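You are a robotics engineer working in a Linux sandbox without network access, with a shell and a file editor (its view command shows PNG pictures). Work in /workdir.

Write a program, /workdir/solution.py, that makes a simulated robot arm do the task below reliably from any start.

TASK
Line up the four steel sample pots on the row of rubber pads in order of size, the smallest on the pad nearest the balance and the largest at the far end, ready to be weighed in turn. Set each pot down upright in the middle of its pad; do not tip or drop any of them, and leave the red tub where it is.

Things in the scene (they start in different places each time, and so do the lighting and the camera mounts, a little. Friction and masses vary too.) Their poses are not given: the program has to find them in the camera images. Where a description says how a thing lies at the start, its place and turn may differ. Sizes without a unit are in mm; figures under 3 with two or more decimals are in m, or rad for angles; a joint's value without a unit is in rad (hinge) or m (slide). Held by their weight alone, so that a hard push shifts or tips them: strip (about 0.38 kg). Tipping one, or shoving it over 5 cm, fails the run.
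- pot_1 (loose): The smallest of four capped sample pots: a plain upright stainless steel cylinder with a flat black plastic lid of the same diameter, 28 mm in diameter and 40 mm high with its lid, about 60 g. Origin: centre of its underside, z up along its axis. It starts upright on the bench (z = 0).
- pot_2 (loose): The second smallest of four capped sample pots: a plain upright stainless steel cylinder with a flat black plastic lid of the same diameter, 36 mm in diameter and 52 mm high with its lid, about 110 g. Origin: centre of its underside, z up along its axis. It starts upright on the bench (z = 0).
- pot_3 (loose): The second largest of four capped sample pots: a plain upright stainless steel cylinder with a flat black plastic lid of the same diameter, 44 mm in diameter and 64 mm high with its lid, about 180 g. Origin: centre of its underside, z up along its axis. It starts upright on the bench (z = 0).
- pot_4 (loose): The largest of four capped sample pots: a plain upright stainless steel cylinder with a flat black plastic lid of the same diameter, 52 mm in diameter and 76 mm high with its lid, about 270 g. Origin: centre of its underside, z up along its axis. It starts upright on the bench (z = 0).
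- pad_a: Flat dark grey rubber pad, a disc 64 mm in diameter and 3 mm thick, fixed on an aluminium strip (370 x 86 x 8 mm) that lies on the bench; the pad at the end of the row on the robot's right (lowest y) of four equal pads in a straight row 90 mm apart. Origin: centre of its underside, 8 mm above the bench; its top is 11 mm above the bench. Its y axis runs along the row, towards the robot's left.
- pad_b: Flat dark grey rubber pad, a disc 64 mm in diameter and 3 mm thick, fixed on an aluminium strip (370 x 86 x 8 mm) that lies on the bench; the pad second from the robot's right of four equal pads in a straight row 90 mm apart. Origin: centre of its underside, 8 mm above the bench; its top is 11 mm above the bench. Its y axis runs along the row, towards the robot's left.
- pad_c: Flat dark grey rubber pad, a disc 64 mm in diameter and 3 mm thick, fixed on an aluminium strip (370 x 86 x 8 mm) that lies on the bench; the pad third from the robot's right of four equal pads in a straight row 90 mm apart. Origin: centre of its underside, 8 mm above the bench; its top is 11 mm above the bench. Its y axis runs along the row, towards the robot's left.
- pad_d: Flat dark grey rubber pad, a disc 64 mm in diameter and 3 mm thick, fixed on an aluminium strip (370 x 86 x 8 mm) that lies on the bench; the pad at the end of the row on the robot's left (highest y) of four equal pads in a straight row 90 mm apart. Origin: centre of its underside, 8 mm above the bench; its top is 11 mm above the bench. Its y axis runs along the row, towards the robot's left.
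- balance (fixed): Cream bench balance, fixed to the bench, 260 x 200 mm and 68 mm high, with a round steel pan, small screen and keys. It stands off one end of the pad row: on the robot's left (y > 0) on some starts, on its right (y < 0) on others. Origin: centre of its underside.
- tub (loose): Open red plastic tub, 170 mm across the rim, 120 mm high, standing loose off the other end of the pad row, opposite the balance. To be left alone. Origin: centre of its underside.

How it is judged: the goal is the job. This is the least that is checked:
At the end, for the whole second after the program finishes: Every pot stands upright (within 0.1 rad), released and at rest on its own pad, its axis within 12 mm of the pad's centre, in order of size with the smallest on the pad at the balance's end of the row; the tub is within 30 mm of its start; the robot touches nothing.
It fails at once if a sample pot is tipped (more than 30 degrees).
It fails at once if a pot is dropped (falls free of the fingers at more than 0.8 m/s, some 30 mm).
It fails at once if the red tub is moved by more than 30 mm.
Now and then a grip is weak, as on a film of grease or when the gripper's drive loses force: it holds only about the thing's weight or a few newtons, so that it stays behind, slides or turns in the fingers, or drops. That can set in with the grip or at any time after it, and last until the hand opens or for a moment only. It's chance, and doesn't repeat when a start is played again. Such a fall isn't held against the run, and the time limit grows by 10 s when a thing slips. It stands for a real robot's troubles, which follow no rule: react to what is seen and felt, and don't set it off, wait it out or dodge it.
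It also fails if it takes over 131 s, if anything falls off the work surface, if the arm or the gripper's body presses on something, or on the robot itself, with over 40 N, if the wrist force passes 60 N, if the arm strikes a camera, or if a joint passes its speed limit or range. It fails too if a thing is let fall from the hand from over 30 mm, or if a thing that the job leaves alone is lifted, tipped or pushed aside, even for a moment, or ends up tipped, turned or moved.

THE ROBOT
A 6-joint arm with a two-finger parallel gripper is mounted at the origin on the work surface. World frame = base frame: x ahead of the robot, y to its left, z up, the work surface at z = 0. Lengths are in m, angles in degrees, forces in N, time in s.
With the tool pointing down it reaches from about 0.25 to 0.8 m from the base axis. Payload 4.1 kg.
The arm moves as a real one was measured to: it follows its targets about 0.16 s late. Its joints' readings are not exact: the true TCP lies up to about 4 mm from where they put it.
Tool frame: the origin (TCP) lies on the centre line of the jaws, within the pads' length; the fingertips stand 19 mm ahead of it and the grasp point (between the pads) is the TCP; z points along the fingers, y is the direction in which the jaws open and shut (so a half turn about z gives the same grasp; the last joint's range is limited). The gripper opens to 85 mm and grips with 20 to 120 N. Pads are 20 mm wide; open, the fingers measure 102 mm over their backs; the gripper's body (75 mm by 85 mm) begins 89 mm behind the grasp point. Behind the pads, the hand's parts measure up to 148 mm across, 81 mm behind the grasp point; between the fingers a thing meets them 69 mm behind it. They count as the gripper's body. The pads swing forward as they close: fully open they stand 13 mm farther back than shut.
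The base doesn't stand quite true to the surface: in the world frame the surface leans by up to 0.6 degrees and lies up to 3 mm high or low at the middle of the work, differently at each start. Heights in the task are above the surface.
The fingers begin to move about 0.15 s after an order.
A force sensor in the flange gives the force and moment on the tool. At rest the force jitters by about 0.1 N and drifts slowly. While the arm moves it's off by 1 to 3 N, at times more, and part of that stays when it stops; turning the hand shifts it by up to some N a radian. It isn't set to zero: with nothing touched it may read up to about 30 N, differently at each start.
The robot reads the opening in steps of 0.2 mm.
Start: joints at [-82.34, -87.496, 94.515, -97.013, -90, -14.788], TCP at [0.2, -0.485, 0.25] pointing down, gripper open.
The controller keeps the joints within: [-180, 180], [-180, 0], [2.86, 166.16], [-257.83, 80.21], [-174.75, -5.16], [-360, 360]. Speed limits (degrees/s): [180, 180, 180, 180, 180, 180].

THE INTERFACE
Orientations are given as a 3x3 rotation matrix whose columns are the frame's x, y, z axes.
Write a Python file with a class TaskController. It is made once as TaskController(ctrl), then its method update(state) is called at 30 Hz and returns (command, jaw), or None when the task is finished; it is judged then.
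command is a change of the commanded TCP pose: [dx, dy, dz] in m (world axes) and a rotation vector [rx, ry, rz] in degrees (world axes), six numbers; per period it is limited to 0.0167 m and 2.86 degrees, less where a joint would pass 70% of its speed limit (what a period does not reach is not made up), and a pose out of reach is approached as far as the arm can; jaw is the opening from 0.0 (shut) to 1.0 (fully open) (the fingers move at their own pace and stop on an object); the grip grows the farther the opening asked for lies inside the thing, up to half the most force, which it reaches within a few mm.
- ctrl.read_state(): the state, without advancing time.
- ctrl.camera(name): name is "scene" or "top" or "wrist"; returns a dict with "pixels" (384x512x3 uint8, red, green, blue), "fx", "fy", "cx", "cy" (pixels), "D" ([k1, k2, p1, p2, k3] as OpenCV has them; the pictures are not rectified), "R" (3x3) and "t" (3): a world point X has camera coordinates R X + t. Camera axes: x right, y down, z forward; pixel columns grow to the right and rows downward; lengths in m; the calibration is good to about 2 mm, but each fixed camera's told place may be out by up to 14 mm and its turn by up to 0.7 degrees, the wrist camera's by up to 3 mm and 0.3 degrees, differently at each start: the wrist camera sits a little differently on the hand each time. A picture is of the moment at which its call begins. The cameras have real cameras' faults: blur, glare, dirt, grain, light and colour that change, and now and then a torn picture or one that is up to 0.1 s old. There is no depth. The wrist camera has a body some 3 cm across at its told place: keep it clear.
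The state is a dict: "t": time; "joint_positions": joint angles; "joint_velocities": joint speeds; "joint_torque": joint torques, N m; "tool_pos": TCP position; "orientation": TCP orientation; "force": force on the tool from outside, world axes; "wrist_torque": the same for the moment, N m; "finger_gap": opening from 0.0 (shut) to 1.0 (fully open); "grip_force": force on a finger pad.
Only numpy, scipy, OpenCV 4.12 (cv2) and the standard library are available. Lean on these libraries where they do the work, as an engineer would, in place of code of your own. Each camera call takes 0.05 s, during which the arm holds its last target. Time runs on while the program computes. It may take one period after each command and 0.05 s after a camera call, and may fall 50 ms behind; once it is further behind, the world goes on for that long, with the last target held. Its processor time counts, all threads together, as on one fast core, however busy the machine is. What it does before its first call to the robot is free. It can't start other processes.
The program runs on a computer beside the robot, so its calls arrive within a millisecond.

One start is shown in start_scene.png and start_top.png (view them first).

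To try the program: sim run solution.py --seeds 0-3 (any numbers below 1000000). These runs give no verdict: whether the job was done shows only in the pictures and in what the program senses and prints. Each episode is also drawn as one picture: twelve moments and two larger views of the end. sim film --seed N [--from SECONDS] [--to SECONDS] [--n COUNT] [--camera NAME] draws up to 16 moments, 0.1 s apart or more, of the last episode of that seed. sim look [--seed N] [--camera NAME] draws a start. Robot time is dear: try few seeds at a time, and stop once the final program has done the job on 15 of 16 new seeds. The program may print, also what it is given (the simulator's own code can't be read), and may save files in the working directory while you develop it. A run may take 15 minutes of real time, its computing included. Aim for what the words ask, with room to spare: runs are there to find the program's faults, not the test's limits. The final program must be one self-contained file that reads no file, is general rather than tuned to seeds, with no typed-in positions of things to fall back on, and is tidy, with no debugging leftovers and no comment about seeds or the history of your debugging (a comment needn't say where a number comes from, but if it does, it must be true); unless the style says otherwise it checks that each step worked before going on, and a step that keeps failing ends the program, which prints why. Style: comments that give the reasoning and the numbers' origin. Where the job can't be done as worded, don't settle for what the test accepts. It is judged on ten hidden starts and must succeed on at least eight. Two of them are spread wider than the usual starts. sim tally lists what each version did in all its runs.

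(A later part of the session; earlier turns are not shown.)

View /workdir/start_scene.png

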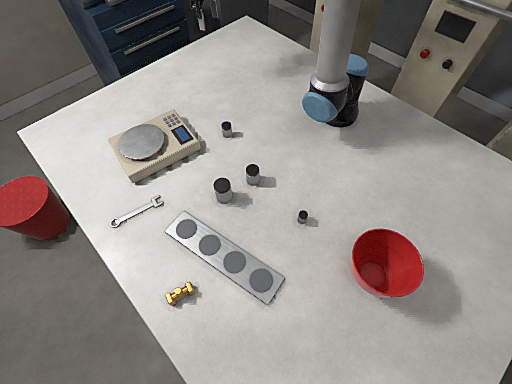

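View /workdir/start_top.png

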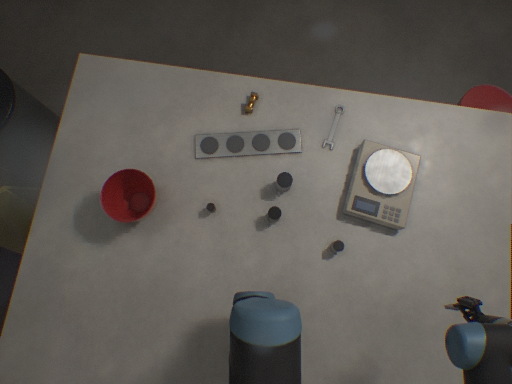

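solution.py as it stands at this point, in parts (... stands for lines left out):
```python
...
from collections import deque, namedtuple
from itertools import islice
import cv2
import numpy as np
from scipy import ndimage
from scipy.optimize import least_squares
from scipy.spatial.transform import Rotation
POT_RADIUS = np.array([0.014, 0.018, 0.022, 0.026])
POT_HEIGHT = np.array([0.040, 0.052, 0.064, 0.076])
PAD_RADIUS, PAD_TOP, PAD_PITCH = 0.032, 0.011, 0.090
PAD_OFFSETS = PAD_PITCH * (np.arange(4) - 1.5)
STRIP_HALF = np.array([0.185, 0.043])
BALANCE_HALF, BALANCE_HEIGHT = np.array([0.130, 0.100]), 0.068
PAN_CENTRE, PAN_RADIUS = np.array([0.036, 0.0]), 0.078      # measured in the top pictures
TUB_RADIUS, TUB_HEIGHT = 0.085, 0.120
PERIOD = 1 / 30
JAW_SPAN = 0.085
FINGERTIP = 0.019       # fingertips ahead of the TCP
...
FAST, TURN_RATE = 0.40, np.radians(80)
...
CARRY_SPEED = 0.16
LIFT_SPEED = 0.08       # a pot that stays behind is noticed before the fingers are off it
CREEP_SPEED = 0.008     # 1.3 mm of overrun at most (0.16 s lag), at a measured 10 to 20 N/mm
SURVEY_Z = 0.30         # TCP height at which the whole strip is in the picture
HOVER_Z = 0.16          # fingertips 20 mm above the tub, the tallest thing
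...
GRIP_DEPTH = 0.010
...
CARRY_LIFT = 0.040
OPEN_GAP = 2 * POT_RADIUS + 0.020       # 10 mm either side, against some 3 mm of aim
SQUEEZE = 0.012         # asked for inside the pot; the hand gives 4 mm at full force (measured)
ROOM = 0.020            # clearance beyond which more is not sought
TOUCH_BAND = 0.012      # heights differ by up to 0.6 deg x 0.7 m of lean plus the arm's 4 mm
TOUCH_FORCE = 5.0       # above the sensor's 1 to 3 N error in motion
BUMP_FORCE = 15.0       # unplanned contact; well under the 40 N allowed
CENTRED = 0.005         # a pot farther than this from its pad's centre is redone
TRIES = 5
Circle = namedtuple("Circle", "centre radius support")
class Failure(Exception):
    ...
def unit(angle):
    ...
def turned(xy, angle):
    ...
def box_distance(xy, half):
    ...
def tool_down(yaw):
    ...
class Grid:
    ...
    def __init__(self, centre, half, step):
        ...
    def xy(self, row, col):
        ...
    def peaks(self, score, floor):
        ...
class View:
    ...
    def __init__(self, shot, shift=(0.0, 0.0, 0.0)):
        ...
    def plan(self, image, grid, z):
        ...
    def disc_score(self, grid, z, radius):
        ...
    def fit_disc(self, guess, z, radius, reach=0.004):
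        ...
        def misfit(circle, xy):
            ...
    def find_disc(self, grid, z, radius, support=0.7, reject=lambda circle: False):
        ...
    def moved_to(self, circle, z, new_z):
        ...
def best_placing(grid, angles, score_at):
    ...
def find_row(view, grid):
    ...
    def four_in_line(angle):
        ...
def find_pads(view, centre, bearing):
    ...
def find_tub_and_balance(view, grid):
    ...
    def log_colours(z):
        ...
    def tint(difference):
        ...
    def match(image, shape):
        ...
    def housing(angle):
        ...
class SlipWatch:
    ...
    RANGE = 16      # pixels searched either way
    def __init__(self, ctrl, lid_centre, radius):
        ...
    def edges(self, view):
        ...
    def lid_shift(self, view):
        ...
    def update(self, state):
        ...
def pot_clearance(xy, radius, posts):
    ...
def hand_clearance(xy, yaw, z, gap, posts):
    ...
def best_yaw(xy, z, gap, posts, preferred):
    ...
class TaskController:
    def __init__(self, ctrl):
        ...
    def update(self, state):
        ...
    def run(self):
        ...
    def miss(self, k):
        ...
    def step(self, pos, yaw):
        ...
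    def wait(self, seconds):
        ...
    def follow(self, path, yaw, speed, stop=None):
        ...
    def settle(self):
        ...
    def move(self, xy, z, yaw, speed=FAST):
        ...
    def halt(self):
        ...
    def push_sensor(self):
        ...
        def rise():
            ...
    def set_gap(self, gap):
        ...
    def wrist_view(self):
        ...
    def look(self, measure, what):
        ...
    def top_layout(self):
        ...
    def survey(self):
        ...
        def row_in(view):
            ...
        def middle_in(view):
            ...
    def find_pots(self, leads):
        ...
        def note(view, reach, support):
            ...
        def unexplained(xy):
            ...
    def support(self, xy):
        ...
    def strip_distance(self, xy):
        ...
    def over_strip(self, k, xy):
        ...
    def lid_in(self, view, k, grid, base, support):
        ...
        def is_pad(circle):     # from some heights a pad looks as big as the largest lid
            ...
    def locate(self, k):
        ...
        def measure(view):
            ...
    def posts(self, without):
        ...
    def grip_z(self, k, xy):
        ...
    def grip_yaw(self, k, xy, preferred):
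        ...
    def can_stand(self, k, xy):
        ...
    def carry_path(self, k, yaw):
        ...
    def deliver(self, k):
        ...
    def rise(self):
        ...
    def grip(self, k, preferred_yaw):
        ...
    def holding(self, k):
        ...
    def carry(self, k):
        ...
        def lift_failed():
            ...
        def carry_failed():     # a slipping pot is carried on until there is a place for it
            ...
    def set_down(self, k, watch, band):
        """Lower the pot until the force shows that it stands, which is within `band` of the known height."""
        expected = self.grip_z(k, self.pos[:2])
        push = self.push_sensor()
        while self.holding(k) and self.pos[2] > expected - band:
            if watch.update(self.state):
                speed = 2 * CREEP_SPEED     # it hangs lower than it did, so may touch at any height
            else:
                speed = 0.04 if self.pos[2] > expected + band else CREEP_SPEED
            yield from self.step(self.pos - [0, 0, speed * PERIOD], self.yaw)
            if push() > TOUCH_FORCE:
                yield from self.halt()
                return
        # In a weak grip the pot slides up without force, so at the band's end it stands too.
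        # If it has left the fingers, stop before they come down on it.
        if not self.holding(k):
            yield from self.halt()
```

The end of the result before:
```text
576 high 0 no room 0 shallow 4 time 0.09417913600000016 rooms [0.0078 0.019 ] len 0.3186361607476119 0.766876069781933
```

```bash
cd /workdir; sed -n '1,66p;205,250p;335,700p' solution.py
```

```text
"""Line up four sample pots on the pad row, the smallest nearest the balance.

The top camera gives the rough layout; it may be 14 mm + 0.7 deg x 1.2 m = 3 cm
out, so everything the fingers go for is measured again with the wrist camera.
Lids and pads are both dark level discs of known size and height, so one circle
finder serves for both. Each pot is gripped from above, carried low round the
other things with its lid watched for slip, set down by touch and then looked
at; one that slipped or stands off-centre is picked up again.

The job is written as a generator that yields one command per control period.
Units are m, s, N and rad. Sizes of things and of the hand are the task's.
"""
from collections import deque, namedtuple
from itertools import islice

import cv2
import numpy as np
from scipy import ndimage
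from scipy.optimize import least_squares
from scipy.spatial.transform import Rotation

POT_RADIUS = np.array([0.014, 0.018, 0.022, 0.026])
POT_HEIGHT = np.array([0.040, 0.052, 0.064, 0.076])
PAD_RADIUS, PAD_TOP, PAD_PITCH = 0.032, 0.011, 0.090
PAD_OFFSETS = PAD_PITCH * (np.arange(4) - 1.5)
STRIP_HALF = np.array([0.185, 0.043])
BALANCE_HALF, BALANCE_HEIGHT = np.array([0.130, 0.100]), 0.068
PAN_CENTRE, PAN_RADIUS = np.array([0.036, 0.0]), 0.078      # measured in the top pictures
TUB_RADIUS, TUB_HEIGHT = 0.085, 0.120

PERIOD = 1 / 30
JAW_SPAN = 0.085
FINGERTIP = 0.019       # fingertips ahead of the TCP
# Peak speeds, under the per-period limits of 0.5 m/s and 86 deg/s.
FAST, TURN_RATE = 0.40, np.radians(80)
# A pot let go at speed v tips only if v^2 / 2g exceeds the rise of its centre
# over its rim: 4.4 mm for the smallest, so 0.29 m/s. Carry at no more than about half that.
CARRY_SPEED = 0.16
LIFT_SPEED = 0.08       # a pot that stays behind is noticed before the fingers are off it
CREEP_SPEED = 0.008     # 1.3 mm of overrun at most (0.16 s lag), at a measured 10 to 20 N/mm

SURVEY_Z = 0.30         # TCP height at which the whole strip is in the picture
HOVER_Z = 0.16          # fingertips 20 mm above the tub, the tallest thing
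# The TCP grips this far below the lid: above the centre of mass, so the pot
# hangs upright, and with the fingertips 11 mm off the bench at the smallest
# pot (height 3 + lean 3 + arm 4 mm may be out).
GRIP_DEPTH = 0.010
# A pot lifted 40 mm stays above the 11 mm pads until it has slid to the very
# fingertips (29 mm), and if it then falls it has little way to go.
CARRY_LIFT = 0.040
OPEN_GAP = 2 * POT_RADIUS + 0.020       # 10 mm either side, against some 3 mm of aim
SQUEEZE = 0.012         # asked for inside the pot; the hand gives 4 mm at full force (measured)
ROOM = 0.020            # clearance beyond which more is not sought
TOUCH_BAND = 0.012      # heights differ by up to 0.6 deg x 0.7 m of lean plus the arm's 4 mm
TOUCH_FORCE = 5.0       # above the sensor's 1 to 3 N error in motion
BUMP_FORCE = 15.0       # unplanned contact; well under the 40 N allowed
CENTRED = 0.005         # a pot farther than this from its pad's centre is redone
TRIES = 5

Circle = namedtuple("Circle", "centre radius support")


class Failure(Exception):
    """A step cannot be done; the message says why."""


def find_row(view, grid):
    """Centre and bearing (towards the robot's left) of the pad row, or None."""
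    discs = view.disc_score(grid, PAD_TOP, PAD_RADIUS)

    def four_in_line(angle):
        return sum(cv2.warpAffine(discs, np.column_stack([np.eye(2), -d * unit(angle) / grid.step]), grid.size)
                   for d in PAD_OFFSETS) / 4

    centre, angle, score = best_placing(grid, np.radians(np.arange(20, 161)), four_in_line)
    return (centre, angle) if score > 0.35 else None


def find_pads(view, centre, bearing):
    """Offsets along the row and centres of those pads that show clearly near this row."""
    fits = [view.find_disc(Grid(centre + d * unit(bearing), (0.055, 0.055), 0.002), PAD_TOP, PAD_RADIUS)
            for d in PAD_OFFSETS]
    return PAD_OFFSETS[[c is not None for c in fits]], np.array([c.centre for c in fits if c])


def find_tub_and_balance(view, grid):
    """The tub's centre and the balance's centre and bearing by their colours, or None."""
    def log_colours(z):
        return np.log(view.plan(view.rgb, grid, z)[0] + 10).transpose(2, 0, 1)

    def tint(difference):
        """Against the local median, which is the grey bench in whatever light falls there."""
        coarse = ndimage.median_filter(difference[::8, ::8], int(0.45 / grid.step / 8), mode="mirror")
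        return cv2.GaussianBlur(difference, (0, 0), 1) - cv2.resize(coarse, grid.size)

    def match(image, shape):
        """Normalised correlation with a shape, given as a mask on `cells`."""
        padded = cv2.copyMakeBorder(image.astype(np.float32), n, n, n, n, cv2.BORDER_CONSTANT)
        # A floor under the image's variance stops blank bench from matching by chance.
        padded[::2, ::2] += 0.2
        return cv2.matchTemplate(padded, shape.astype(np.float32), cv2.TM_CCOEFF_NORMED)

    n = int(0.17 / grid.step)
    cells = grid.step * np.stack(np.meshgrid(*[np.arange(-n, n + 1)] * 2), axis=-1)

    # The tub is a red disc: its red is well over 1.5 times (log 0.4) its green.
    red, green, _ = log_colours(TUB_HEIGHT)
    tub, _, tub_score = best_placing(
        grid, [0], lambda _: match(tint(red - green) > 0.4, np.linalg.norm(cells, axis=-1) < TUB_RADIUS))

    # The balance is a cream rectangle (about 10 % short of blue) less its steel pan.
    def housing(angle):

# ---------------------------------------------------------------- the job

class TaskController:
    def __init__(self, ctrl):
        self.ctrl = ctrl
        self.state = ctrl.read_state()
        self.pos = np.array(self.state["tool_pos"])                  # commanded pose
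        self.rotation = Rotation.from_matrix(self.state["orientation"])
        self.yaw = self.rotation.as_euler("xyz")[2]
        self.gap = JAW_SPAN
        self.depth = GRIP_DEPTH             # of the TCP below the lid, for the present grip
        self.camera_error = np.zeros(2)     # of the wrist camera's aim, in the hand's level frame
        self.row = None                     # centre and bearing of the strip
        self.pads = None                    # pads[k] is where pot k belongs
        self.fixtures = None                # balance and tub as posts
        self.pots = {}                      # pot number -> where it stands
        self.job = self.run()

    def update(self, state):
        self.state = state
        try:
            return next(self.job, None)
        except Failure as failure:
            print(f"Stopped at {state['t']:.1f} s: {failure}")
            return None

    def run(self):
        yield from self.survey()
        for _ in range(2):
            waiting = [k for k in range(4) if self.miss(k) > CENTRED]
            while waiting:
                # Whichever has most room goes first, and so makes room for the rest;
                # among equals the tallest, which is most in the way.
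                k = max(waiting, key=lambda k: (round(self.grip_yaw(k, self.pots[k], 0)[1], 3), k))
                yield from self.deliver(k)
                waiting.remove(k)
            # Look along the finished row, in case a later pot disturbed an earlier one.
            for k in sorted(range(4), key=lambda k: np.linalg.norm(self.pads[k] - self.pos[:2])):
                yield from self.move(self.pads[k], HOVER_Z, self.yaw)
                yield from self.locate(k)
            if all(self.miss(k) <= CENTRED for k in range(4)):
                print(f"Done at {self.state['t']:.1f} s; the pots are",
                      ", ".join(f"{1000 * self.miss(k):.1f}" for k in range(4)), "mm from their pads' centres.")
                return
        raise Failure("the pots do not stay centred on their pads")

    def miss(self, k):
        return np.linalg.norm(self.pots[k] - self.pads[k])

    # ------------------------------------------------------------ motion

    def step(self, pos, yaw):
        """One period towards a pose, inside the command limits so that none of it is lost."""
        shift = pos - self.pos
        turn = (tool_down(yaw) * self.rotation.inv()).as_rotvec(degrees=True)
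        share = 1 / max(1, np.linalg.norm(shift) / 0.0165, np.linalg.norm(turn) / 2.8)
        self.pos = self.pos + share * shift
        self.rotation = Rotation.from_rotvec(share * turn, degrees=True) * self.rotation
        self.yaw = yaw
        yield [*(share * shift), *(share * turn)], self.gap / JAW_SPAN

    def wait(self, seconds):
        for _ in range(round(seconds / PERIOD)):
            yield from self.step(self.pos, self.yaw)

    def follow(self, path, yaw, speed, stop=None):
        """Run along a path of points, turning to yaw. False if stop() cut it short."""
        path = np.vstack([self.pos, path])
        along = np.r_[0, np.cumsum(np.linalg.norm(np.diff(path, axis=0), axis=1))]
        start_yaw = self.yaw
        # Constant speed with 0.25 s ramps at both ends.
        cruise = max(along[-1] / speed, abs(yaw - start_yaw) / TURN_RATE)
        pace = np.convolve(np.ones(int(cruise / PERIOD) + 1), np.hanning(10)[1:-1])
        for done in np.cumsum(pace) / pace.sum():
            if stop and stop():
                return False
            pos = np.array([np.interp(done * along[-1], along, axis) for axis in path.T])
            yield from self.step(pos, start_yaw + done * (yaw - start_yaw))
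        return True

    def settle(self):
        """Wait for the lagging arm to arrive, making up any motion the controller cut."""
        goal = self.pos
        for _ in range(3):
            for _ in range(30):
                yield from self.wait(PERIOD)
                if np.abs(self.state["joint_velocities"]).max() < 0.5:
                    break
            if np.linalg.norm(self.state["tool_pos"] - goal) < 0.001:
                return
            yield from self.wait(0.3)
            self.pos = np.array(self.state["tool_pos"])
            self.rotation = Rotation.from_matrix(self.state["orientation"])
            yield from self.follow([goal], self.yaw, FAST / 2)
        raise Failure(f"the arm does not reach {np.round(goal, 3)}")

    def move(self, xy, z, yaw, speed=FAST):
        yield from self.follow([[*xy, z]], yaw, speed)
        yield from self.settle()

    def halt(self):
        """Take back the descent that the lagging arm has not made yet."""
        yield from self.step(np.array([*self.pos[:2], self.state["tool_pos"][2]]), self.yaw)

    def push_sensor(self):
        """A function, to be called once a period, giving the rise in upward force over 10 periods.

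        The sensor has no true zero and drifts in motion; a touch shows as a quick rise.
        """
        readings = deque(maxlen=10)

        def rise():
            readings.append(self.state["force"][2])
            return readings[-1] - readings[0]
        return rise

    def set_gap(self, gap):
        """Move the fingers (0.15 s to start, then 150 mm/s as measured) and let them stop."""
        travel = abs(gap - self.state["finger_gap"] * JAW_SPAN)
        self.gap = gap
        yield from self.wait(0.3 + travel / 0.15)

    # ------------------------------------------------------------ looking

    def wrist_view(self):
        """A fresh picture from the arm at rest; pictures may be 0.1 s old."""
        yield from self.wait(0.1)
        return View(self.ctrl.camera("wrist"), [*-turned(self.camera_error, self.yaw), 0])

    def look(self, measure, what):
        """Apply measure to wrist pictures until it gives a result.

        A second picture gets round a torn one; a new viewpoint gets round
        glare on a lid, a dull patch of the strip or dirt on the lens.
        """
        home = self.pos
        for offset in ((0, 0), (-0.06, 0), (-0.03, 0.05), (-0.03, -0.05), (0.04, 0)):
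            if any(offset):
                yield from self.move(home[:2] + turned(np.array(offset), self.yaw), home[2], self.yaw)
            for _ in range(2):
                result = measure((yield from self.wrist_view()))
                if result is not None:
                    return result
        raise Failure(f"the wrist camera does not find {what}")

    def top_layout(self):
        """Rough row, tub, balance and likely pot places from the top camera."""
        grid = Grid((0.50, 0.0), (0.36, 0.72), 0.003)       # the bench ahead of the robot
        for _ in range(3):
            shots = [self.ctrl.camera("top") for _ in range(3)]
            # The median of three pictures drops a torn one and thins the grain.
            view = View({**shots[0], "pixels": np.median([s["pixels"] for s in shots], axis=0)})
            row, others = find_row(view, grid), find_tub_and_balance(view, grid)
            if row and others:
                lids = np.max([view.disc_score(grid, h, r) for h, r in zip(POT_HEIGHT, POT_RADIUS)], axis=0)
                return row, others, grid.peaks(lids, 0.4)
            yield from self.wait(0.3)
        raise Failure("the top camera does not show the pad row, the tub and the balance")

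    def survey(self):
        (rough_centre, bearing), (tub, balance, balance_bearing), leads = yield from self.top_layout()

        # Face the row, the camera (72 mm ahead of the TCP) just beyond its middle.
        yaw = bearing - np.pi / 2
        yield from self.move(rough_centre - 0.05 * unit(yaw), SURVEY_Z, yaw)

        def row_in(view):
            row = find_row(view, Grid(rough_centre, (0.22, 0.24), 0.002))
            offsets, found = find_pads(view, *row) if row else ([], [])
            if len(found) < 3:
                return None
            along, centre = np.polyfit(offsets, found, 1)
            return centre, np.arctan2(along[1], along[0])

        self.row = yield from self.look(row_in, "the pad row")
        centre, bearing = self.row

        # The row, seen by both cameras, gives the top camera's error.
        tub, balance, leads = (xy + centre - rough_centre for xy in (tub, balance, leads))
        balance_end, tub_end = (np.sign(xy[1] - centre[1]) for xy in (balance, tub))
        if balance_end == tub_end:
            raise Failure("the balance and the tub seem to be at the same end of the row")
        self.pads = centre - balance_end * np.outer(PAD_OFFSETS, unit(bearing))
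        # The balance is filled with posts of 25 mm radius; 5 mm more covers the top camera's blur.
        inner = np.stack(np.meshgrid(*[np.linspace(-h, h, n) for h, n in zip(BALANCE_HALF - 0.02, (9, 7))]), -1)
        self.fixtures = np.array([[*tub, TUB_RADIUS + 0.005, TUB_HEIGHT]] + [
            [*xy, 0.025, BALANCE_HEIGHT] for xy in balance + turned(inner.reshape(-1, 2), balance_bearing)])

        # Leads lie on the open bench, within reach at the survey height.
        leads = [xy for xy in leads if xy[0] > 0.26 and np.linalg.norm(xy) < 0.76 and self.support(xy) == 0
                 and pot_clearance(xy, 0, self.fixtures) > 0]
        yield from self.find_pots(leads)

        # Seen from opposite yaws the camera's error changes sign and the pads
        # stay put: the mean is their place and half the difference the error.
        def middle_in(view):
            offsets, found = find_pads(view, centre, bearing)
            return np.mean(found - np.outer(offsets, unit(bearing)), axis=0) if len(found) else None

        sights = []
        for yaw in sorted((bearing, bearing - np.pi), key=lambda yaw: abs(yaw - self.yaw)):
            yield from self.move(centre, HOVER_Z, yaw)
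            sights.append((yield from self.look(middle_in, "the pads from close by")))
        self.camera_error = turned((sights[1] - sights[0]) / 2, -self.yaw)
        self.row = np.mean(sights, axis=0), bearing
        self.pads += self.row[0] - centre

    def find_pots(self, leads):
        """Look from here, then over the likeliest leads, until each pot is known by its size."""
        def note(view, reach, support):
            for k in set(range(4)) - set(self.pots):
                lid = self.lid_in(view, k, Grid(self.pos[:2], (reach, reach), 0.002), 0.0, support)
                if lid is not None and unexplained(lid.centre):
                    self.pots[k] = lid.centre

        def unexplained(xy):
            return all(np.linalg.norm(xy - pot) > 0.03 for pot in self.pots.values())

        # In saved pictures false circles had up to 0.8 support from high up, where
        # several pots show at once, and up to 0.6 from close by.
        note((yield from self.wrist_view()), 0.3, 0.9)
        for z, reach, support, count in ((SURVEY_Z, 0.3, 0.9, 4), (HOVER_Z, 0.12, 0.75, 10)):
            for xy in islice(filter(unexplained, leads), count):
                if len(self.pots) == 4:
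                    return
                yield from self.move(xy - [0.02, 0], z, 0.0)
                note((yield from self.wrist_view()), reach, support)
        if len(self.pots) < 4:
            raise Failure(f"pots {[k + 1 for k in range(4) if k not in self.pots]} are not found")

    def support(self, xy):
        """Height of what a pot stands on there (the strip is within 3 mm of the pads)."""
        return PAD_TOP if self.strip_distance(xy) < 0 else 0.0

    def strip_distance(self, xy):
        return box_distance(turned(xy - self.row[0], -self.row[1]), STRIP_HALF)

    def over_strip(self, k, xy):
        return self.strip_distance(xy) < POT_RADIUS[k] + 0.004

    def lid_in(self, view, k, grid, base, support):
        """The lid of pot k, standing at height base, or None."""
        z = base + POT_HEIGHT[k]

        def is_pad(circle):     # from some heights a pad looks as big as the largest lid
            low = view.moved_to(circle, z, PAD_TOP)
            return (np.linalg.norm(self.pads - low.centre, axis=1).min() < 0.01
                    and abs(low.radius - PAD_RADIUS) < 0.0015)

        return view.find_disc(grid, z, POT_RADIUS[k], support, is_pad)

    def locate(self, k):
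        """Measure pot k from the hover height, near where it was last known to be."""
        def measure(view):
            base = self.support(self.pots[k])
            lid = self.lid_in(view, k, Grid(self.pots[k], (0.12, 0.12), 0.0015), base, support=0.7)
            return lid and view.moved_to(lid, base + POT_HEIGHT[k],
                                         self.support(lid.centre) + POT_HEIGHT[k]).centre

        self.pots[k] = yield from self.look(measure, f"pot {k + 1} standing near {np.round(self.pots[k], 3)}")

    # ------------------------------------------------------------ planning

    def posts(self, without):
        return np.vstack([self.fixtures] + [[*xy, POT_RADIUS[k], self.support(xy) + POT_HEIGHT[k]]
                                            for k, xy in self.pots.items() if k != without])

    def grip_z(self, k, xy):
        return self.support(xy) + POT_HEIGHT[k] - self.depth

    def grip_yaw(self, k, xy, preferred):
        return best_yaw(xy, self.grip_z(k, xy), OPEN_GAP[k], self.posts(k), preferred)

    def can_stand(self, k, xy):
        """There is bare bench for pot k here, and room to open the hand."""
        posts = self.posts(k)
        return (not self.over_strip(k, xy) and pot_clearance(xy, POT_RADIUS[k], posts) > 0.005
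                and hand_clearance(xy, self.yaw, self.grip_z(k, xy), OPEN_GAP[k], posts) > 0.005)

    def carry_path(self, k, yaw):
        """Points from above the pot to above its pad: low round things if possible, else over them."""
        start, goal, posts = self.pos[:2], self.pads[k], self.posts(k)
        z = POT_HEIGHT[k] - self.depth + CARRY_LIFT

        # Candidates are cubic Bezier curves that leave and arrive at various bearings.
        arms = np.vstack([[0, 0]] + [r * unit(np.radians(np.arange(0, 360, 30))) for r in (0.12, 0.25)])
        s = np.linspace(0, 1, 40)[:, None]
        curves = ((1 - s) ** 3 * start + 3 * s * (1 - s) ** 2 * (start + arms[:, None, None])
                  + 3 * s ** 2 * (1 - s) * (goal + arms[None, :, None]) + s ** 3 * goal).reshape(-1, len(s), 2)
        steps = np.linalg.norm(np.diff(curves, axis=1, prepend=curves[:, :1]), axis=2)
        length = steps.sum(axis=1)
        # A pot that fell on the edge of the strip or of a pad would tilt: keep that stretch short.
        base_cost = length + 2 * (steps * self.over_strip(k, curves)).sum(axis=1)
        # Stay in reach, and short of the row's far side, where there is unsurveyed clutter.
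        reach = np.linalg.norm(curves, axis=2)
        beyond = (curves - self.row[0]) @ unit(self.row[1] - np.pi / 2)
        base_cost[(reach.min(axis=1) < 0.26) | (reach.max(axis=1) > 0.79)
                  | (beyond.max(axis=1) > max(beyond[0, 0], 0) + 0.02)] = np.inf

        best, best_cost = None, np.inf
        for i in np.argsort(base_cost):
            if base_cost[i] >= best_cost:
                break
            along = np.cumsum(steps[i])
            yaws = np.interp(along, [0, length[i]], [self.yaw, yaw])
            room = np.minimum(pot_clearance(curves[i], POT_RADIUS[k], posts),
                              hand_clearance(curves[i], yaws, z, 2 * POT_RADIUS[k], posts))
            # Seek 30 mm of room (10 mm less for 0.1 m counts as 0.3 m of detour) and
            # insist on 12 mm, except in the first and last 20 mm, where there is no choice.
            cost = base_cost[i] + 300 * steps[i] @ np.maximum(0, 0.030 - room)
            under_way = (along > 0.02) & (along < length[i] - 0.02)
            if cost < best_cost and np.all(room[under_way] > 0.012):
                best, best_cost = curves[i], cost
        if best is None:
            best, z = np.array([start, goal]), z - CARRY_LIFT + posts[:, 3].max() + 0.02
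        return np.column_stack([best, np.full(len(best), z)])

    # ------------------------------------------------------------ handling

    def deliver(self, k):
        """Move pot k until it is seen to stand in the middle of its pad."""
        for _ in range(TRIES):
            place_yaw, _ = self.grip_yaw(k, self.pads[k], self.yaw)
            if (yield from self.grip(k, place_yaw)):
                yield from self.carry(k)
            yield from self.set_gap(OPEN_GAP[k])
            yield from self.rise()
            self.depth = GRIP_DEPTH
            yield from self.locate(k)
            print(f"{self.state['t']:5.1f} s: pot {k + 1} stands {1000 * self.miss(k):.1f} mm from its pad's centre.")
            if self.miss(k) <= CENTRED:
                return
        raise Failure(f"pot {k + 1} is not on its pad after {TRIES} tries")

    def rise(self):
        """Straight up to the hover height, then open wide to clear the camera's view."""
        yield from self.follow([[*self.pos[:2], HOVER_Z]], self.yaw, FAST / 2)
        self.gap = JAW_SPAN
        yield from self.settle()

    def grip(self, k, preferred_yaw):
        """Measure pot k from above, go down and close on it. True if it is in the jaws."""
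        yaw, _ = self.grip_yaw(k, self.pots[k], preferred_yaw)
        yield from self.move(self.pots[k], HOVER_Z, yaw)
        yield from self.locate(k)
        xy = self.pots[k]
        # A grip 10 mm shallower raises the hand's body clear of the tub's rim.
        for self.depth in (GRIP_DEPTH, 0.0):
            yaw, room = self.grip_yaw(k, xy, yaw)
            if room > 0.003:
                break
        else:
            raise Failure(f"there is no room for the fingers round pot {k + 1}")
        z = self.grip_z(k, xy)

        self.gap = OPEN_GAP[k]
        yield from self.move(xy, HOVER_Z, yaw)
        push = self.push_sensor()
        yield from self.follow([[*xy, z + 0.045]], yaw, FAST / 2)       # fingertips still 16 mm or more over the lid
        if not (yield from self.follow([[*xy, z]], yaw, 0.06, lambda: push() > BUMP_FORCE)):
            yield from self.halt()
            print(f"The fingers met something on the way down to pot {k + 1}.")
            return False
        yield from self.settle()
        yield from self.set_gap(2 * POT_RADIUS[k] - SQUEEZE)
```

```bash
cd /workdir; python3 - <<'E'
s=open('solution.py').read()
def rep(a,b):
    global s
    assert s.count(a)==1,a
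    s=s.replace(a,b)
s=s.replace("self.support(","self.ground(").replace("def support(","def ground(")
rep("        for self.depth in (GRIP_DEPTH, 0.0):\n","        for depth in (GRIP_DEPTH, 0.0):\n            self.depth = depth\n")
rep("def move(self, xy, z, yaw, speed=FAST):\n        yield from self.follow([[*xy, z]], yaw, speed)","def move(self, xy, z, yaw):\n        yield from self.follow([[*xy, z]], yaw, FAST)")
rep("yaw, 0.06, lambda","yaw, GUARDED_SPEED, lambda")
rep("speed = 0.04 if","speed = GUARDED_SPEED if")
rep("CREEP_SPEED = ","GUARDED_SPEED = 0.04    # for descents on which no contact is expected, but one is watched for\nCREEP_SPEED = ")
rep('''        # Leads lie on the open bench, within reach at the survey height.
        leads = [xy for xy in leads if xy[0] > 0.26 and np.linalg.norm(xy) < 0.76 and self.ground(xy) == 0
                 and pot_clearance(xy, 0, self.fixtures) > 0]
        yield from self.find_pots(leads)

        # Seen from opposite yaws the camera's error changes sign and the pads
        # stay put: the mean is their place and half the difference the error.
''','''        # Keep the leads that lie on the open bench, within reach at the survey height.
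        leads = [xy for xy in leads if xy[0] > 0.26 and np.linalg.norm(xy) < 0.76 and self.ground(xy) == 0
                 and pot_clearance(xy, 0, self.fixtures) > 0]
        yield from self.find_pots(leads)
        yield from self.calibrate()

    def calibrate(self):
        """Find the wrist camera's error of aim, and with it the row's exact place.

        Seen from opposite yaws the error changes sign and the pads stay put:
        the mean is their place and half the difference is the error.
        """
        centre, bearing = self.row

''')
rep("    def survey(self):\n",'    def survey(self):\n        """Find the pads and their order, the things to keep clear of, and the pots."""\n')
open('solution.py','w').write(s)
E
awk 'length>120' solution.py; sim run solution.py --seeds 100-107 | tee dev/f1.txt | grep -v "stands [01]\.[0-9] mm"
```

```text
seed 100: ran (71.33 s, 0.87 s of it while the program computed)
  peaks (forces smoothed over 0.04 s; joint_speed as a share of its limit): {'wrist_N': 18.62, 'joint_speed': 0.53}
  printed:
    Done at 70.0 s; the pots are 0.5, 0.4, 0.6, 0.7 mm from their pads' centres.
seed 101: ran (72.1 s, 0.85 s of it while the program computed)
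  peaks (forces smoothed over 0.04 s; joint_speed as a share of its limit): {'wrist_N': 16.37, 'joint_speed': 0.51}
  printed:
    Done at 70.8 s; the pots are 0.9, 1.1, 1.0, 1.3 mm from their pads' centres.
seed 102: ran (79.12 s, 0.87 s of it while the program computed)
  peaks (forces smoothed over 0.04 s; joint_speed as a share of its limit): {'wrist_N': 16.53, 'joint_speed': 0.68}
  printed:
    Done at 77.8 s; the pots are 0.6, 0.6, 0.7, 0.9 mm from their pads' centres.
seed 103: ran (67.34 s, 0.78 s of it while the program computed)
  peaks (forces smoothed over 0.04 s; joint_speed as a share of its limit): {'wrist_N': 14.52, 'joint_speed': 0.59}
  printed:
    Done at 66.0 s; the pots are 0.4, 0.6, 0.8, 0.7 mm from their pads' centres.
seed 104: ran (69.21 s, 0.79 s of it while the program computed)
  peaks (forces smoothed over 0.04 s; joint_speed as a share of its limit): {'wrist_N': 17.51, 'joint_speed': 0.6}
  printed:
    Done at 67.9 s; the pots are 0.7, 0.9, 0.8, 1.0 mm from their pads' centres.
seed 105: ran (69.76 s, 0.86 s of it while the program computed)
  peaks (forces smoothed over 0.04 s; joint_speed as a share of its limit): {'wrist_N': 19.06, 'joint_speed': 0.44}
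  printed:
    Done at 68.4 s; the pots are 0.5, 0.8, 0.8, 1.1 mm from their pads' centres.
seed 106: ran (75.26 s, 0.86 s of it while the program computed)
  peaks (forces smoothed over 0.04 s; joint_speed as a share of its limit): {'wrist_N': 13.88, 'joint_speed': 0.44}
  printed:
     29.4 s: pot 3 slipped in the fingers.
     31.1 s: pot 3 stands 300.2 mm from its pad's centre.
    Done at 73.9 s; the pots are 0.6, 0.7, 0.9, 1.0 mm from their pads' centres.
seed 107: ran (68.69 s, 0.89 s of it while the program computed)
  peaks (forces smoothed over 0.04 s; joint_speed as a share of its limit): {'wrist_N': 17.57, 'joint_speed': 0.44}
  printed:
    Done at 67.3 s; the pots are 0.4, 0.4, 0.5, 0.8 mm from their pads' centres.
seed 100 drawn, picture: /workdir/pics/film_35_100.png
seed 101 drawn, picture: /workdir/pics/film_35_101.png
seed 102 drawn, picture: /workdir/pics/film_35_102.png
seed 103 drawn, picture: /workdir/pics/film_35_103.png
seed 104 drawn, picture: /workdir/pics/film_35_104.png
seed 105 drawn, picture: /workdir/pics/film_35_105.png
seed 106 drawn, picture: /workdir/pics/film_35_106.png
seed 107 drawn, picture: /workdir/pics/film_35_107.png
8 run
```

```bash
cd /workdir; sim run solution.py --seeds 108-115 | tee dev/f2.txt | grep -v "stands [01]\.[0-9] mm"; python3 - <<'E'
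import cv2,glob,numpy as np
ims=[]
for s in range(100,116):
    i=cv2.imread(glob.glob(f'pics/film_*_{s}.png')[0])
    a=cv2.resize(i[450:675,900:1200],(400,300),interpolation=cv2.INTER_CUBIC); b=cv2.resize(i[675:,600:],(400,300),interpolation=cv2.INTER_AREA)
    t=np.hstack([a,b]); cv2.putText(t,str(s),(5,290),0,.8,(0,255,0),2); ims.append(t)
for n in (0,1): cv2.imwrite(f'm{n}.png',np.vstack([np.hstack(ims[n*8+i:n*8+i+2]) for i in range(0,8,2)]))
E
```

View /workdir/m0.png

View /workdir/m1.png

```text
seed 108: ran (67.78 s, 0.83 s of it while the program computed)
  peaks (forces smoothed over 0.04 s; joint_speed as a share of its limit): {'wrist_N': 14.15, 'joint_speed': 0.5}
  printed:
    Done at 66.4 s; the pots are 0.9, 0.6, 0.9, 1.4 mm from their pads' centres.
seed 109: ran (73.43 s, 0.85 s of it while the program computed)
  peaks (forces smoothed over 0.04 s; joint_speed as a share of its limit): {'wrist_N': 13.01, 'joint_speed': 0.45}
  printed:
    Done at 72.1 s; the pots are 0.6, 1.0, 0.5, 0.7 mm from their pads' centres.
seed 110: ran (70.54 s, 0.78 s of it while the program computed)
  peaks (forces smoothed over 0.04 s; joint_speed as a share of its limit): {'wrist_N': 16.85, 'joint_speed': 0.59}
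  printed:
     27.7 s: pot 3 slipped in the fingers.
     29.3 s: pot 3 stands 257.0 mm from its pad's centre.
     64.2 s: pot 1 slipped in the fingers.
    Done at 69.2 s; the pots are 0.7, 1.1, 1.1, 1.2 mm from their pads' centres.
seed 111: ran (77.2 s, 0.78 s of it while the program computed)
  peaks (forces smoothed over 0.04 s; joint_speed as a share of its limit): {'wrist_N': 15.36, 'joint_speed': 0.59}
  printed:
    Done at 75.8 s; the pots are 0.4, 0.5, 0.8, 1.1 mm from their pads' centres.
seed 112: ran (70.0 s, 0.8 s of it while the program computed)
  peaks (forces smoothed over 0.04 s; joint_speed as a share of its limit): {'wrist_N': 20.04, 'joint_speed': 0.44}
  printed:
    Done at 68.7 s; the pots are 1.0, 1.0, 1.1, 1.0 mm from their pads' centres.
seed 113: ran (73.76 s, 0.84 s of it while the program computed)
  peaks (forces smoothed over 0.04 s; joint_speed as a share of its limit): {'wrist_N': 17.42, 'joint_speed': 0.52}
  printed:
     31.3 s: pot 3 slipped out of the fingers.
     32.8 s: pot 3 stands 164.5 mm from its pad's centre.
    Done at 72.4 s; the pots are 0.4, 0.7, 1.0, 1.4 mm from their pads' centres.
seed 114: ran (67.51 s, 0.81 s of it while the program computed)
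  peaks (forces smoothed over 0.04 s; joint_speed as a share of its limit): {'wrist_N': 15.85, 'joint_speed': 0.63}
  printed:
    Done at 66.2 s; the pots are 1.1, 0.4, 0.8, 1.2 mm from their pads' centres.
seed 115: ran (70.03 s, 0.88 s of it while the program computed)
  peaks (forces smoothed over 0.04 s; joint_speed as a share of its limit): {'wrist_N': 14.5, 'joint_speed': 0.46}
  printed:
    Done at 68.7 s; the pots are 0.6, 0.6, 0.8, 0.7 mm from their pads' centres.
seed 108 drawn, picture: /workdir/pics/film_43_108.png
seed 109 drawn, picture: /workdir/pics/film_43_109.png
seed 110 drawn, picture: /workdir/pics/film_43_110.png
seed 111 drawn, picture: /workdir/pics/film_43_111.png
seed 112 drawn, picture: /workdir/pics/film_43_112.png
seed 113 drawn, picture: /workdir/pics/film_43_113.png
seed 114 drawn, picture: /workdir/pics/film_43_114.png
seed 115 drawn, picture: /workdir/pics/film_43_115.png
8 run
```

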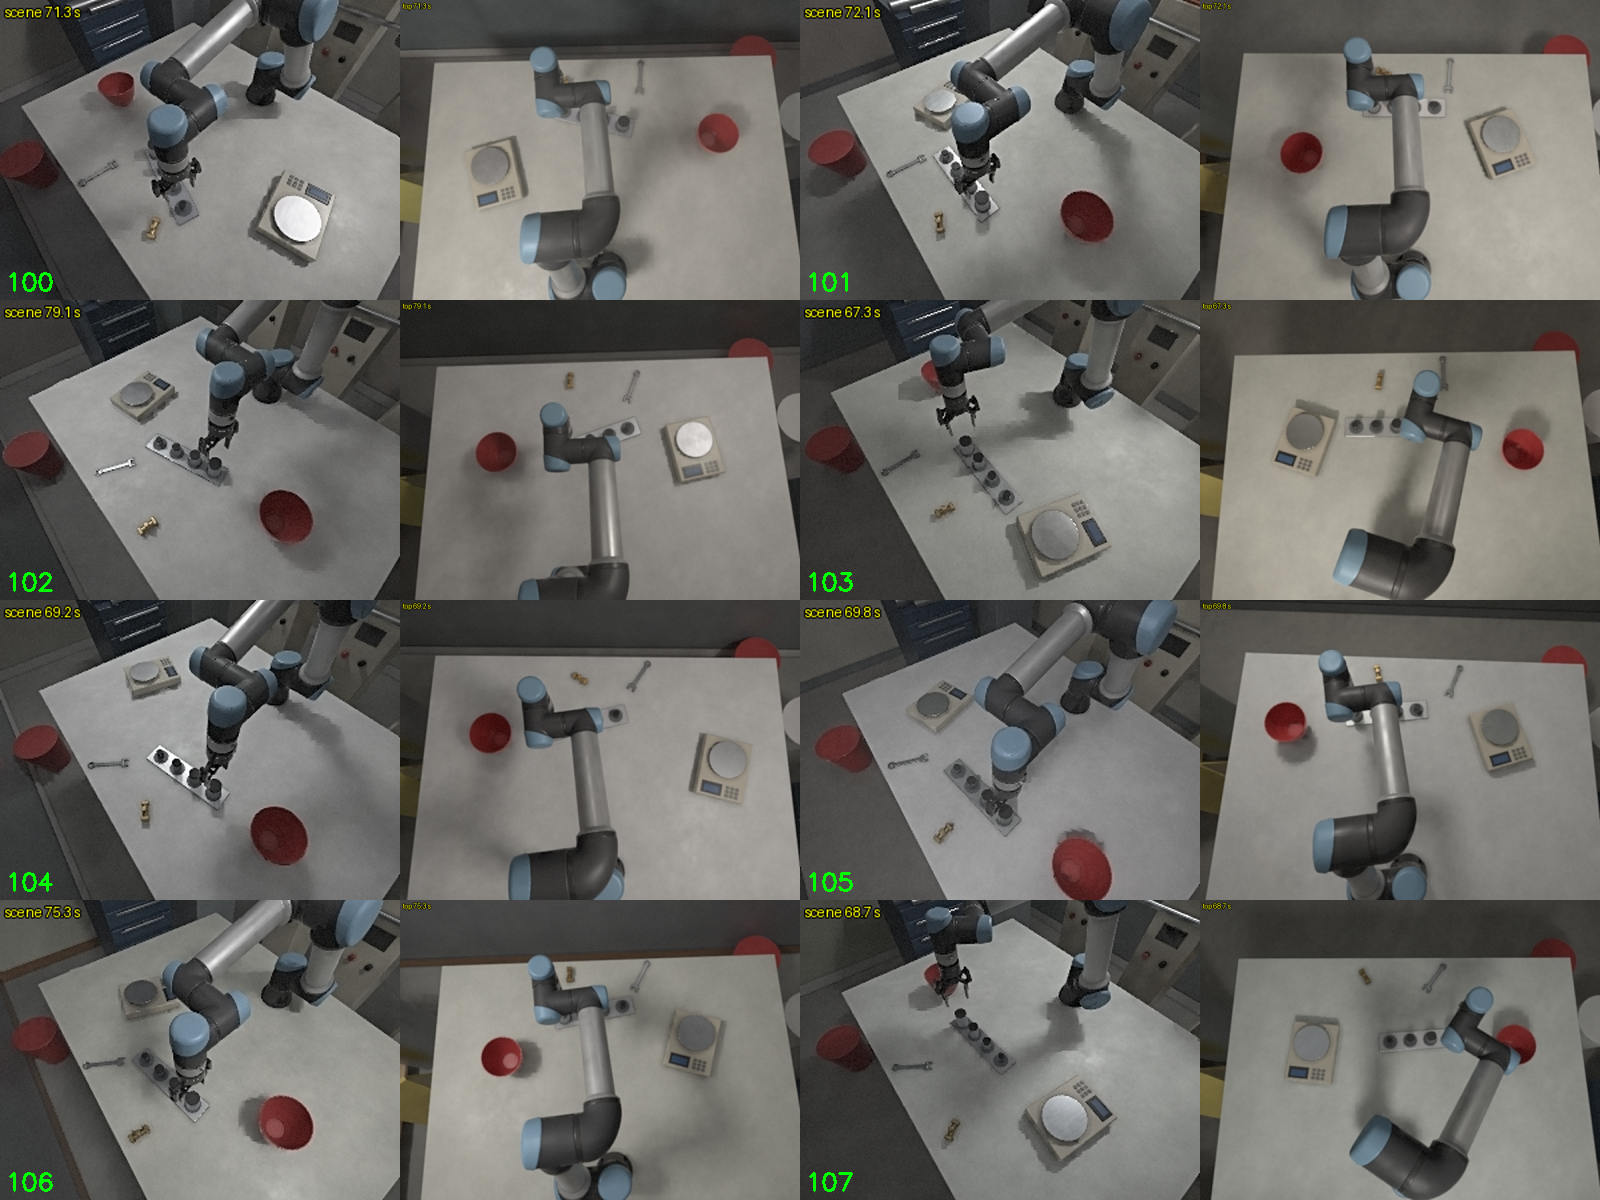

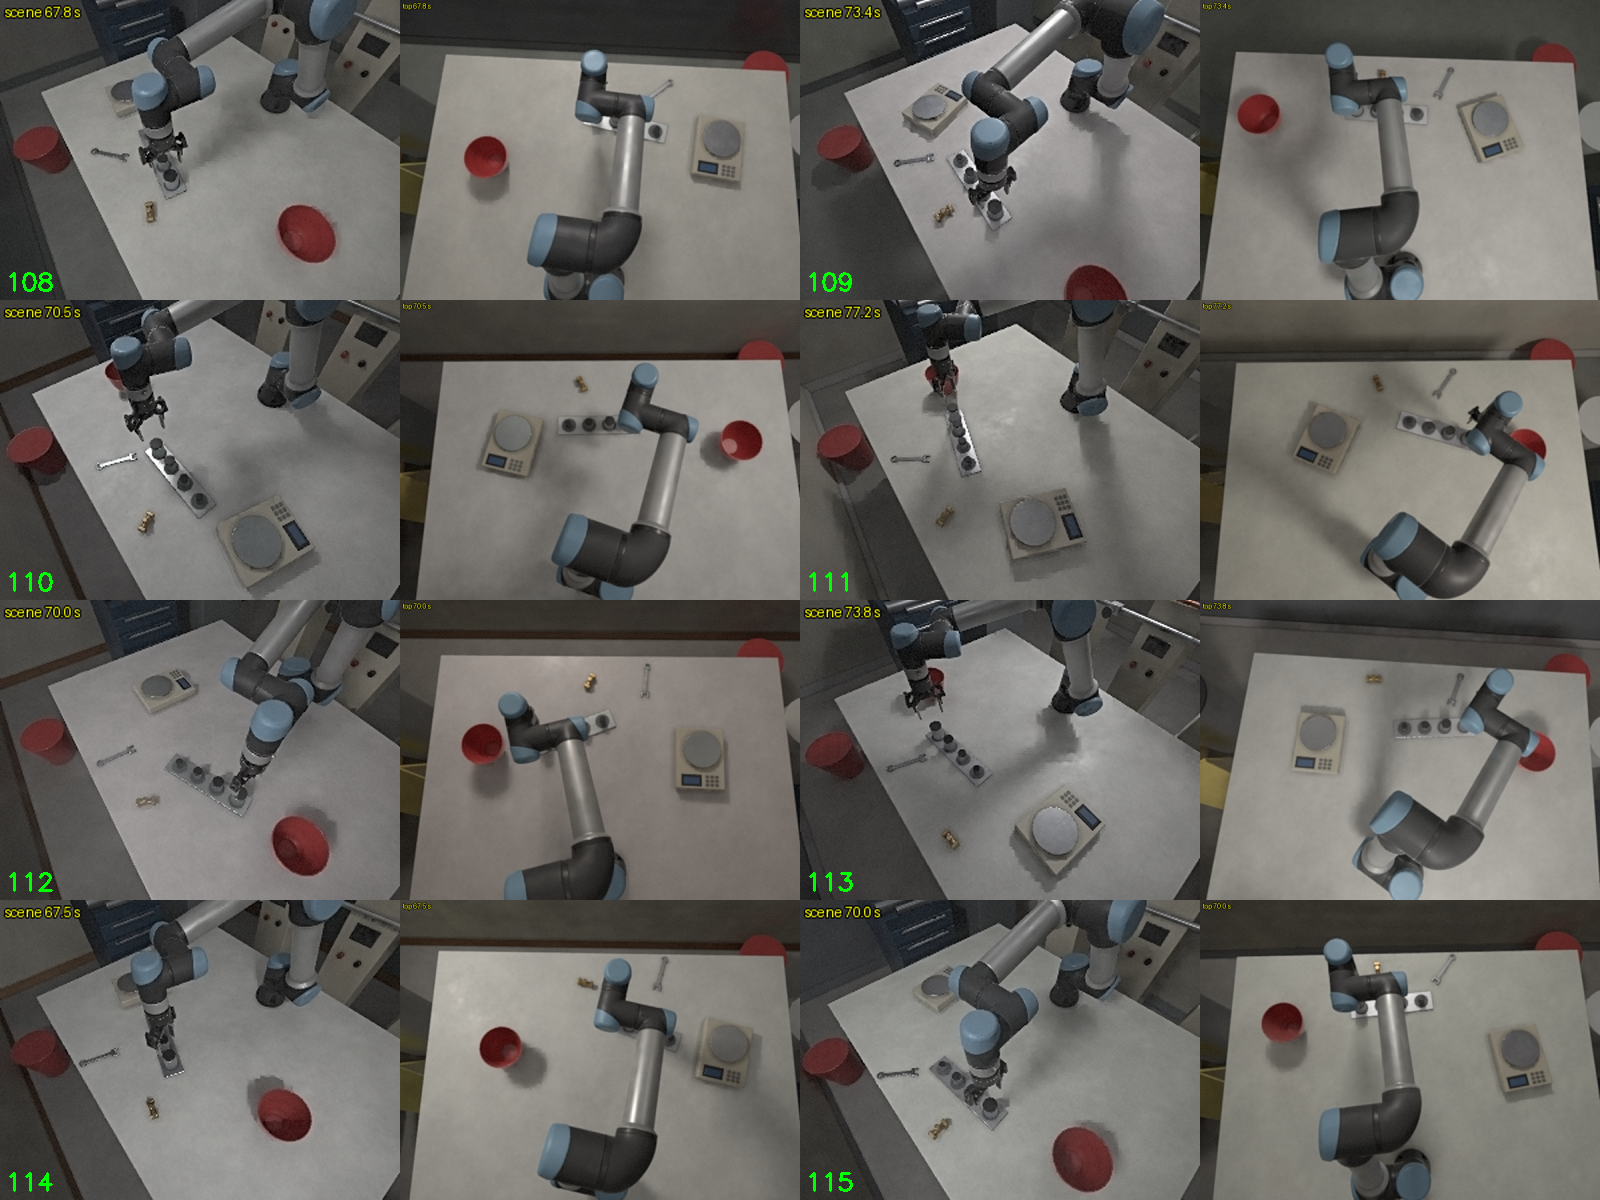

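```bash
cd /workdir; sim film --seed 113 --from 29.9 --to 31.4 --n 16 --camera wrist; sim tally; python3 - <<'E'
import cv2,glob,numpy as np
# tub outline, first against last scene tile
for s in range(100,116):
    i=cv2.imread(glob.glob(f'pics/film_*_{s}.png')[0]).astype(float); o=[]
    for t in (i[:225,:300],i[450:675,900:1200]):
        m=((t[...,2]+5)/(t[...,1]+5)>1.7).astype(np.uint8); m[:,:55]=0; m[:40,215:]=0
        n,l,st,c=cv2.connectedComponentsWithStats(m); j=1+st[1:,4].argmax(); o.append(st[j,:4])
    print(s,o[1]-o[0],end=' | ')
E
```

```text
picture: /workdir/pics/part_2_113.png
version 1, dev/probe.py: 1 runs, on seeds 1; peak wrist force 1 N, highest fall 0 mm, largest shift of a thing to be left alone 0 mm
version 2, dev/collect.py: 6 runs, on seeds 1-6; peak wrist force 1 N, highest fall 0 mm, largest shift of a thing to be left alone 0 mm
version 3, dev/logged.py: 3 runs, on seeds 1-3; peak wrist force 20 N, highest fall 0 mm, largest shift of a thing to be left alone 0 mm
version 4, dev/logged.py: 3 runs, on seeds 1-3; peak wrist force 20 N, highest fall 0 mm, largest shift of a thing to be left alone 0 mm
version 5, dev/logged.py: 6 runs, on seeds 4-9; peak wrist force 37 N, highest fall 0 mm, largest shift of a thing to be left alone 0 mm
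version 6, dev/logged.py: 8 runs, on seeds 10-17; peak wrist force 20 N, highest fall 0 mm, largest shift of a thing to be left alone 0 mm
version 7, solution.py as it stands: 16 runs, on seeds 100-115; peak wrist force 20 N, highest fall 10 mm, largest shift of a thing to be left alone 0 mm
100 [0 0 0 0] | 101 [0 0 1 0] | 102 [0 0 0 0] | 103 [  0   3 -12  -4] | 104 [0 0 0 1] | 105 [0 0 0 0] | 106 [0 0 0 0] | 107 [  0   2 -15  -7] | 108 [0 0 0 0] | 109 [0 0 0 0] | 110 [  0   3 -14  -9] | 111 [  0   3 -17 -10] | 112 [0 0 0 0] | 113 [ 13   0 -13  -9] | 114 [0 0 0 0] | 115 [0 0 0 0] |
```

View /workdir/pics/part_2_113.png

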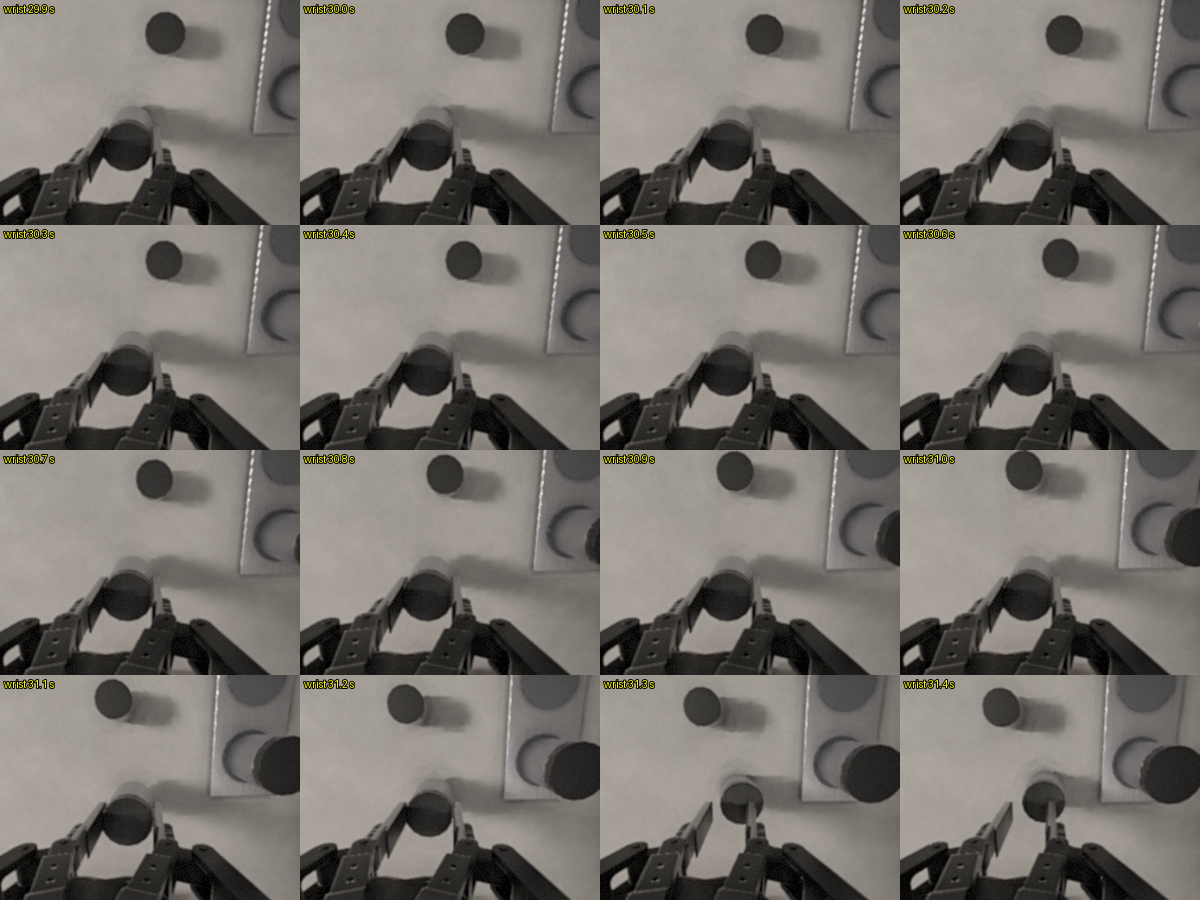

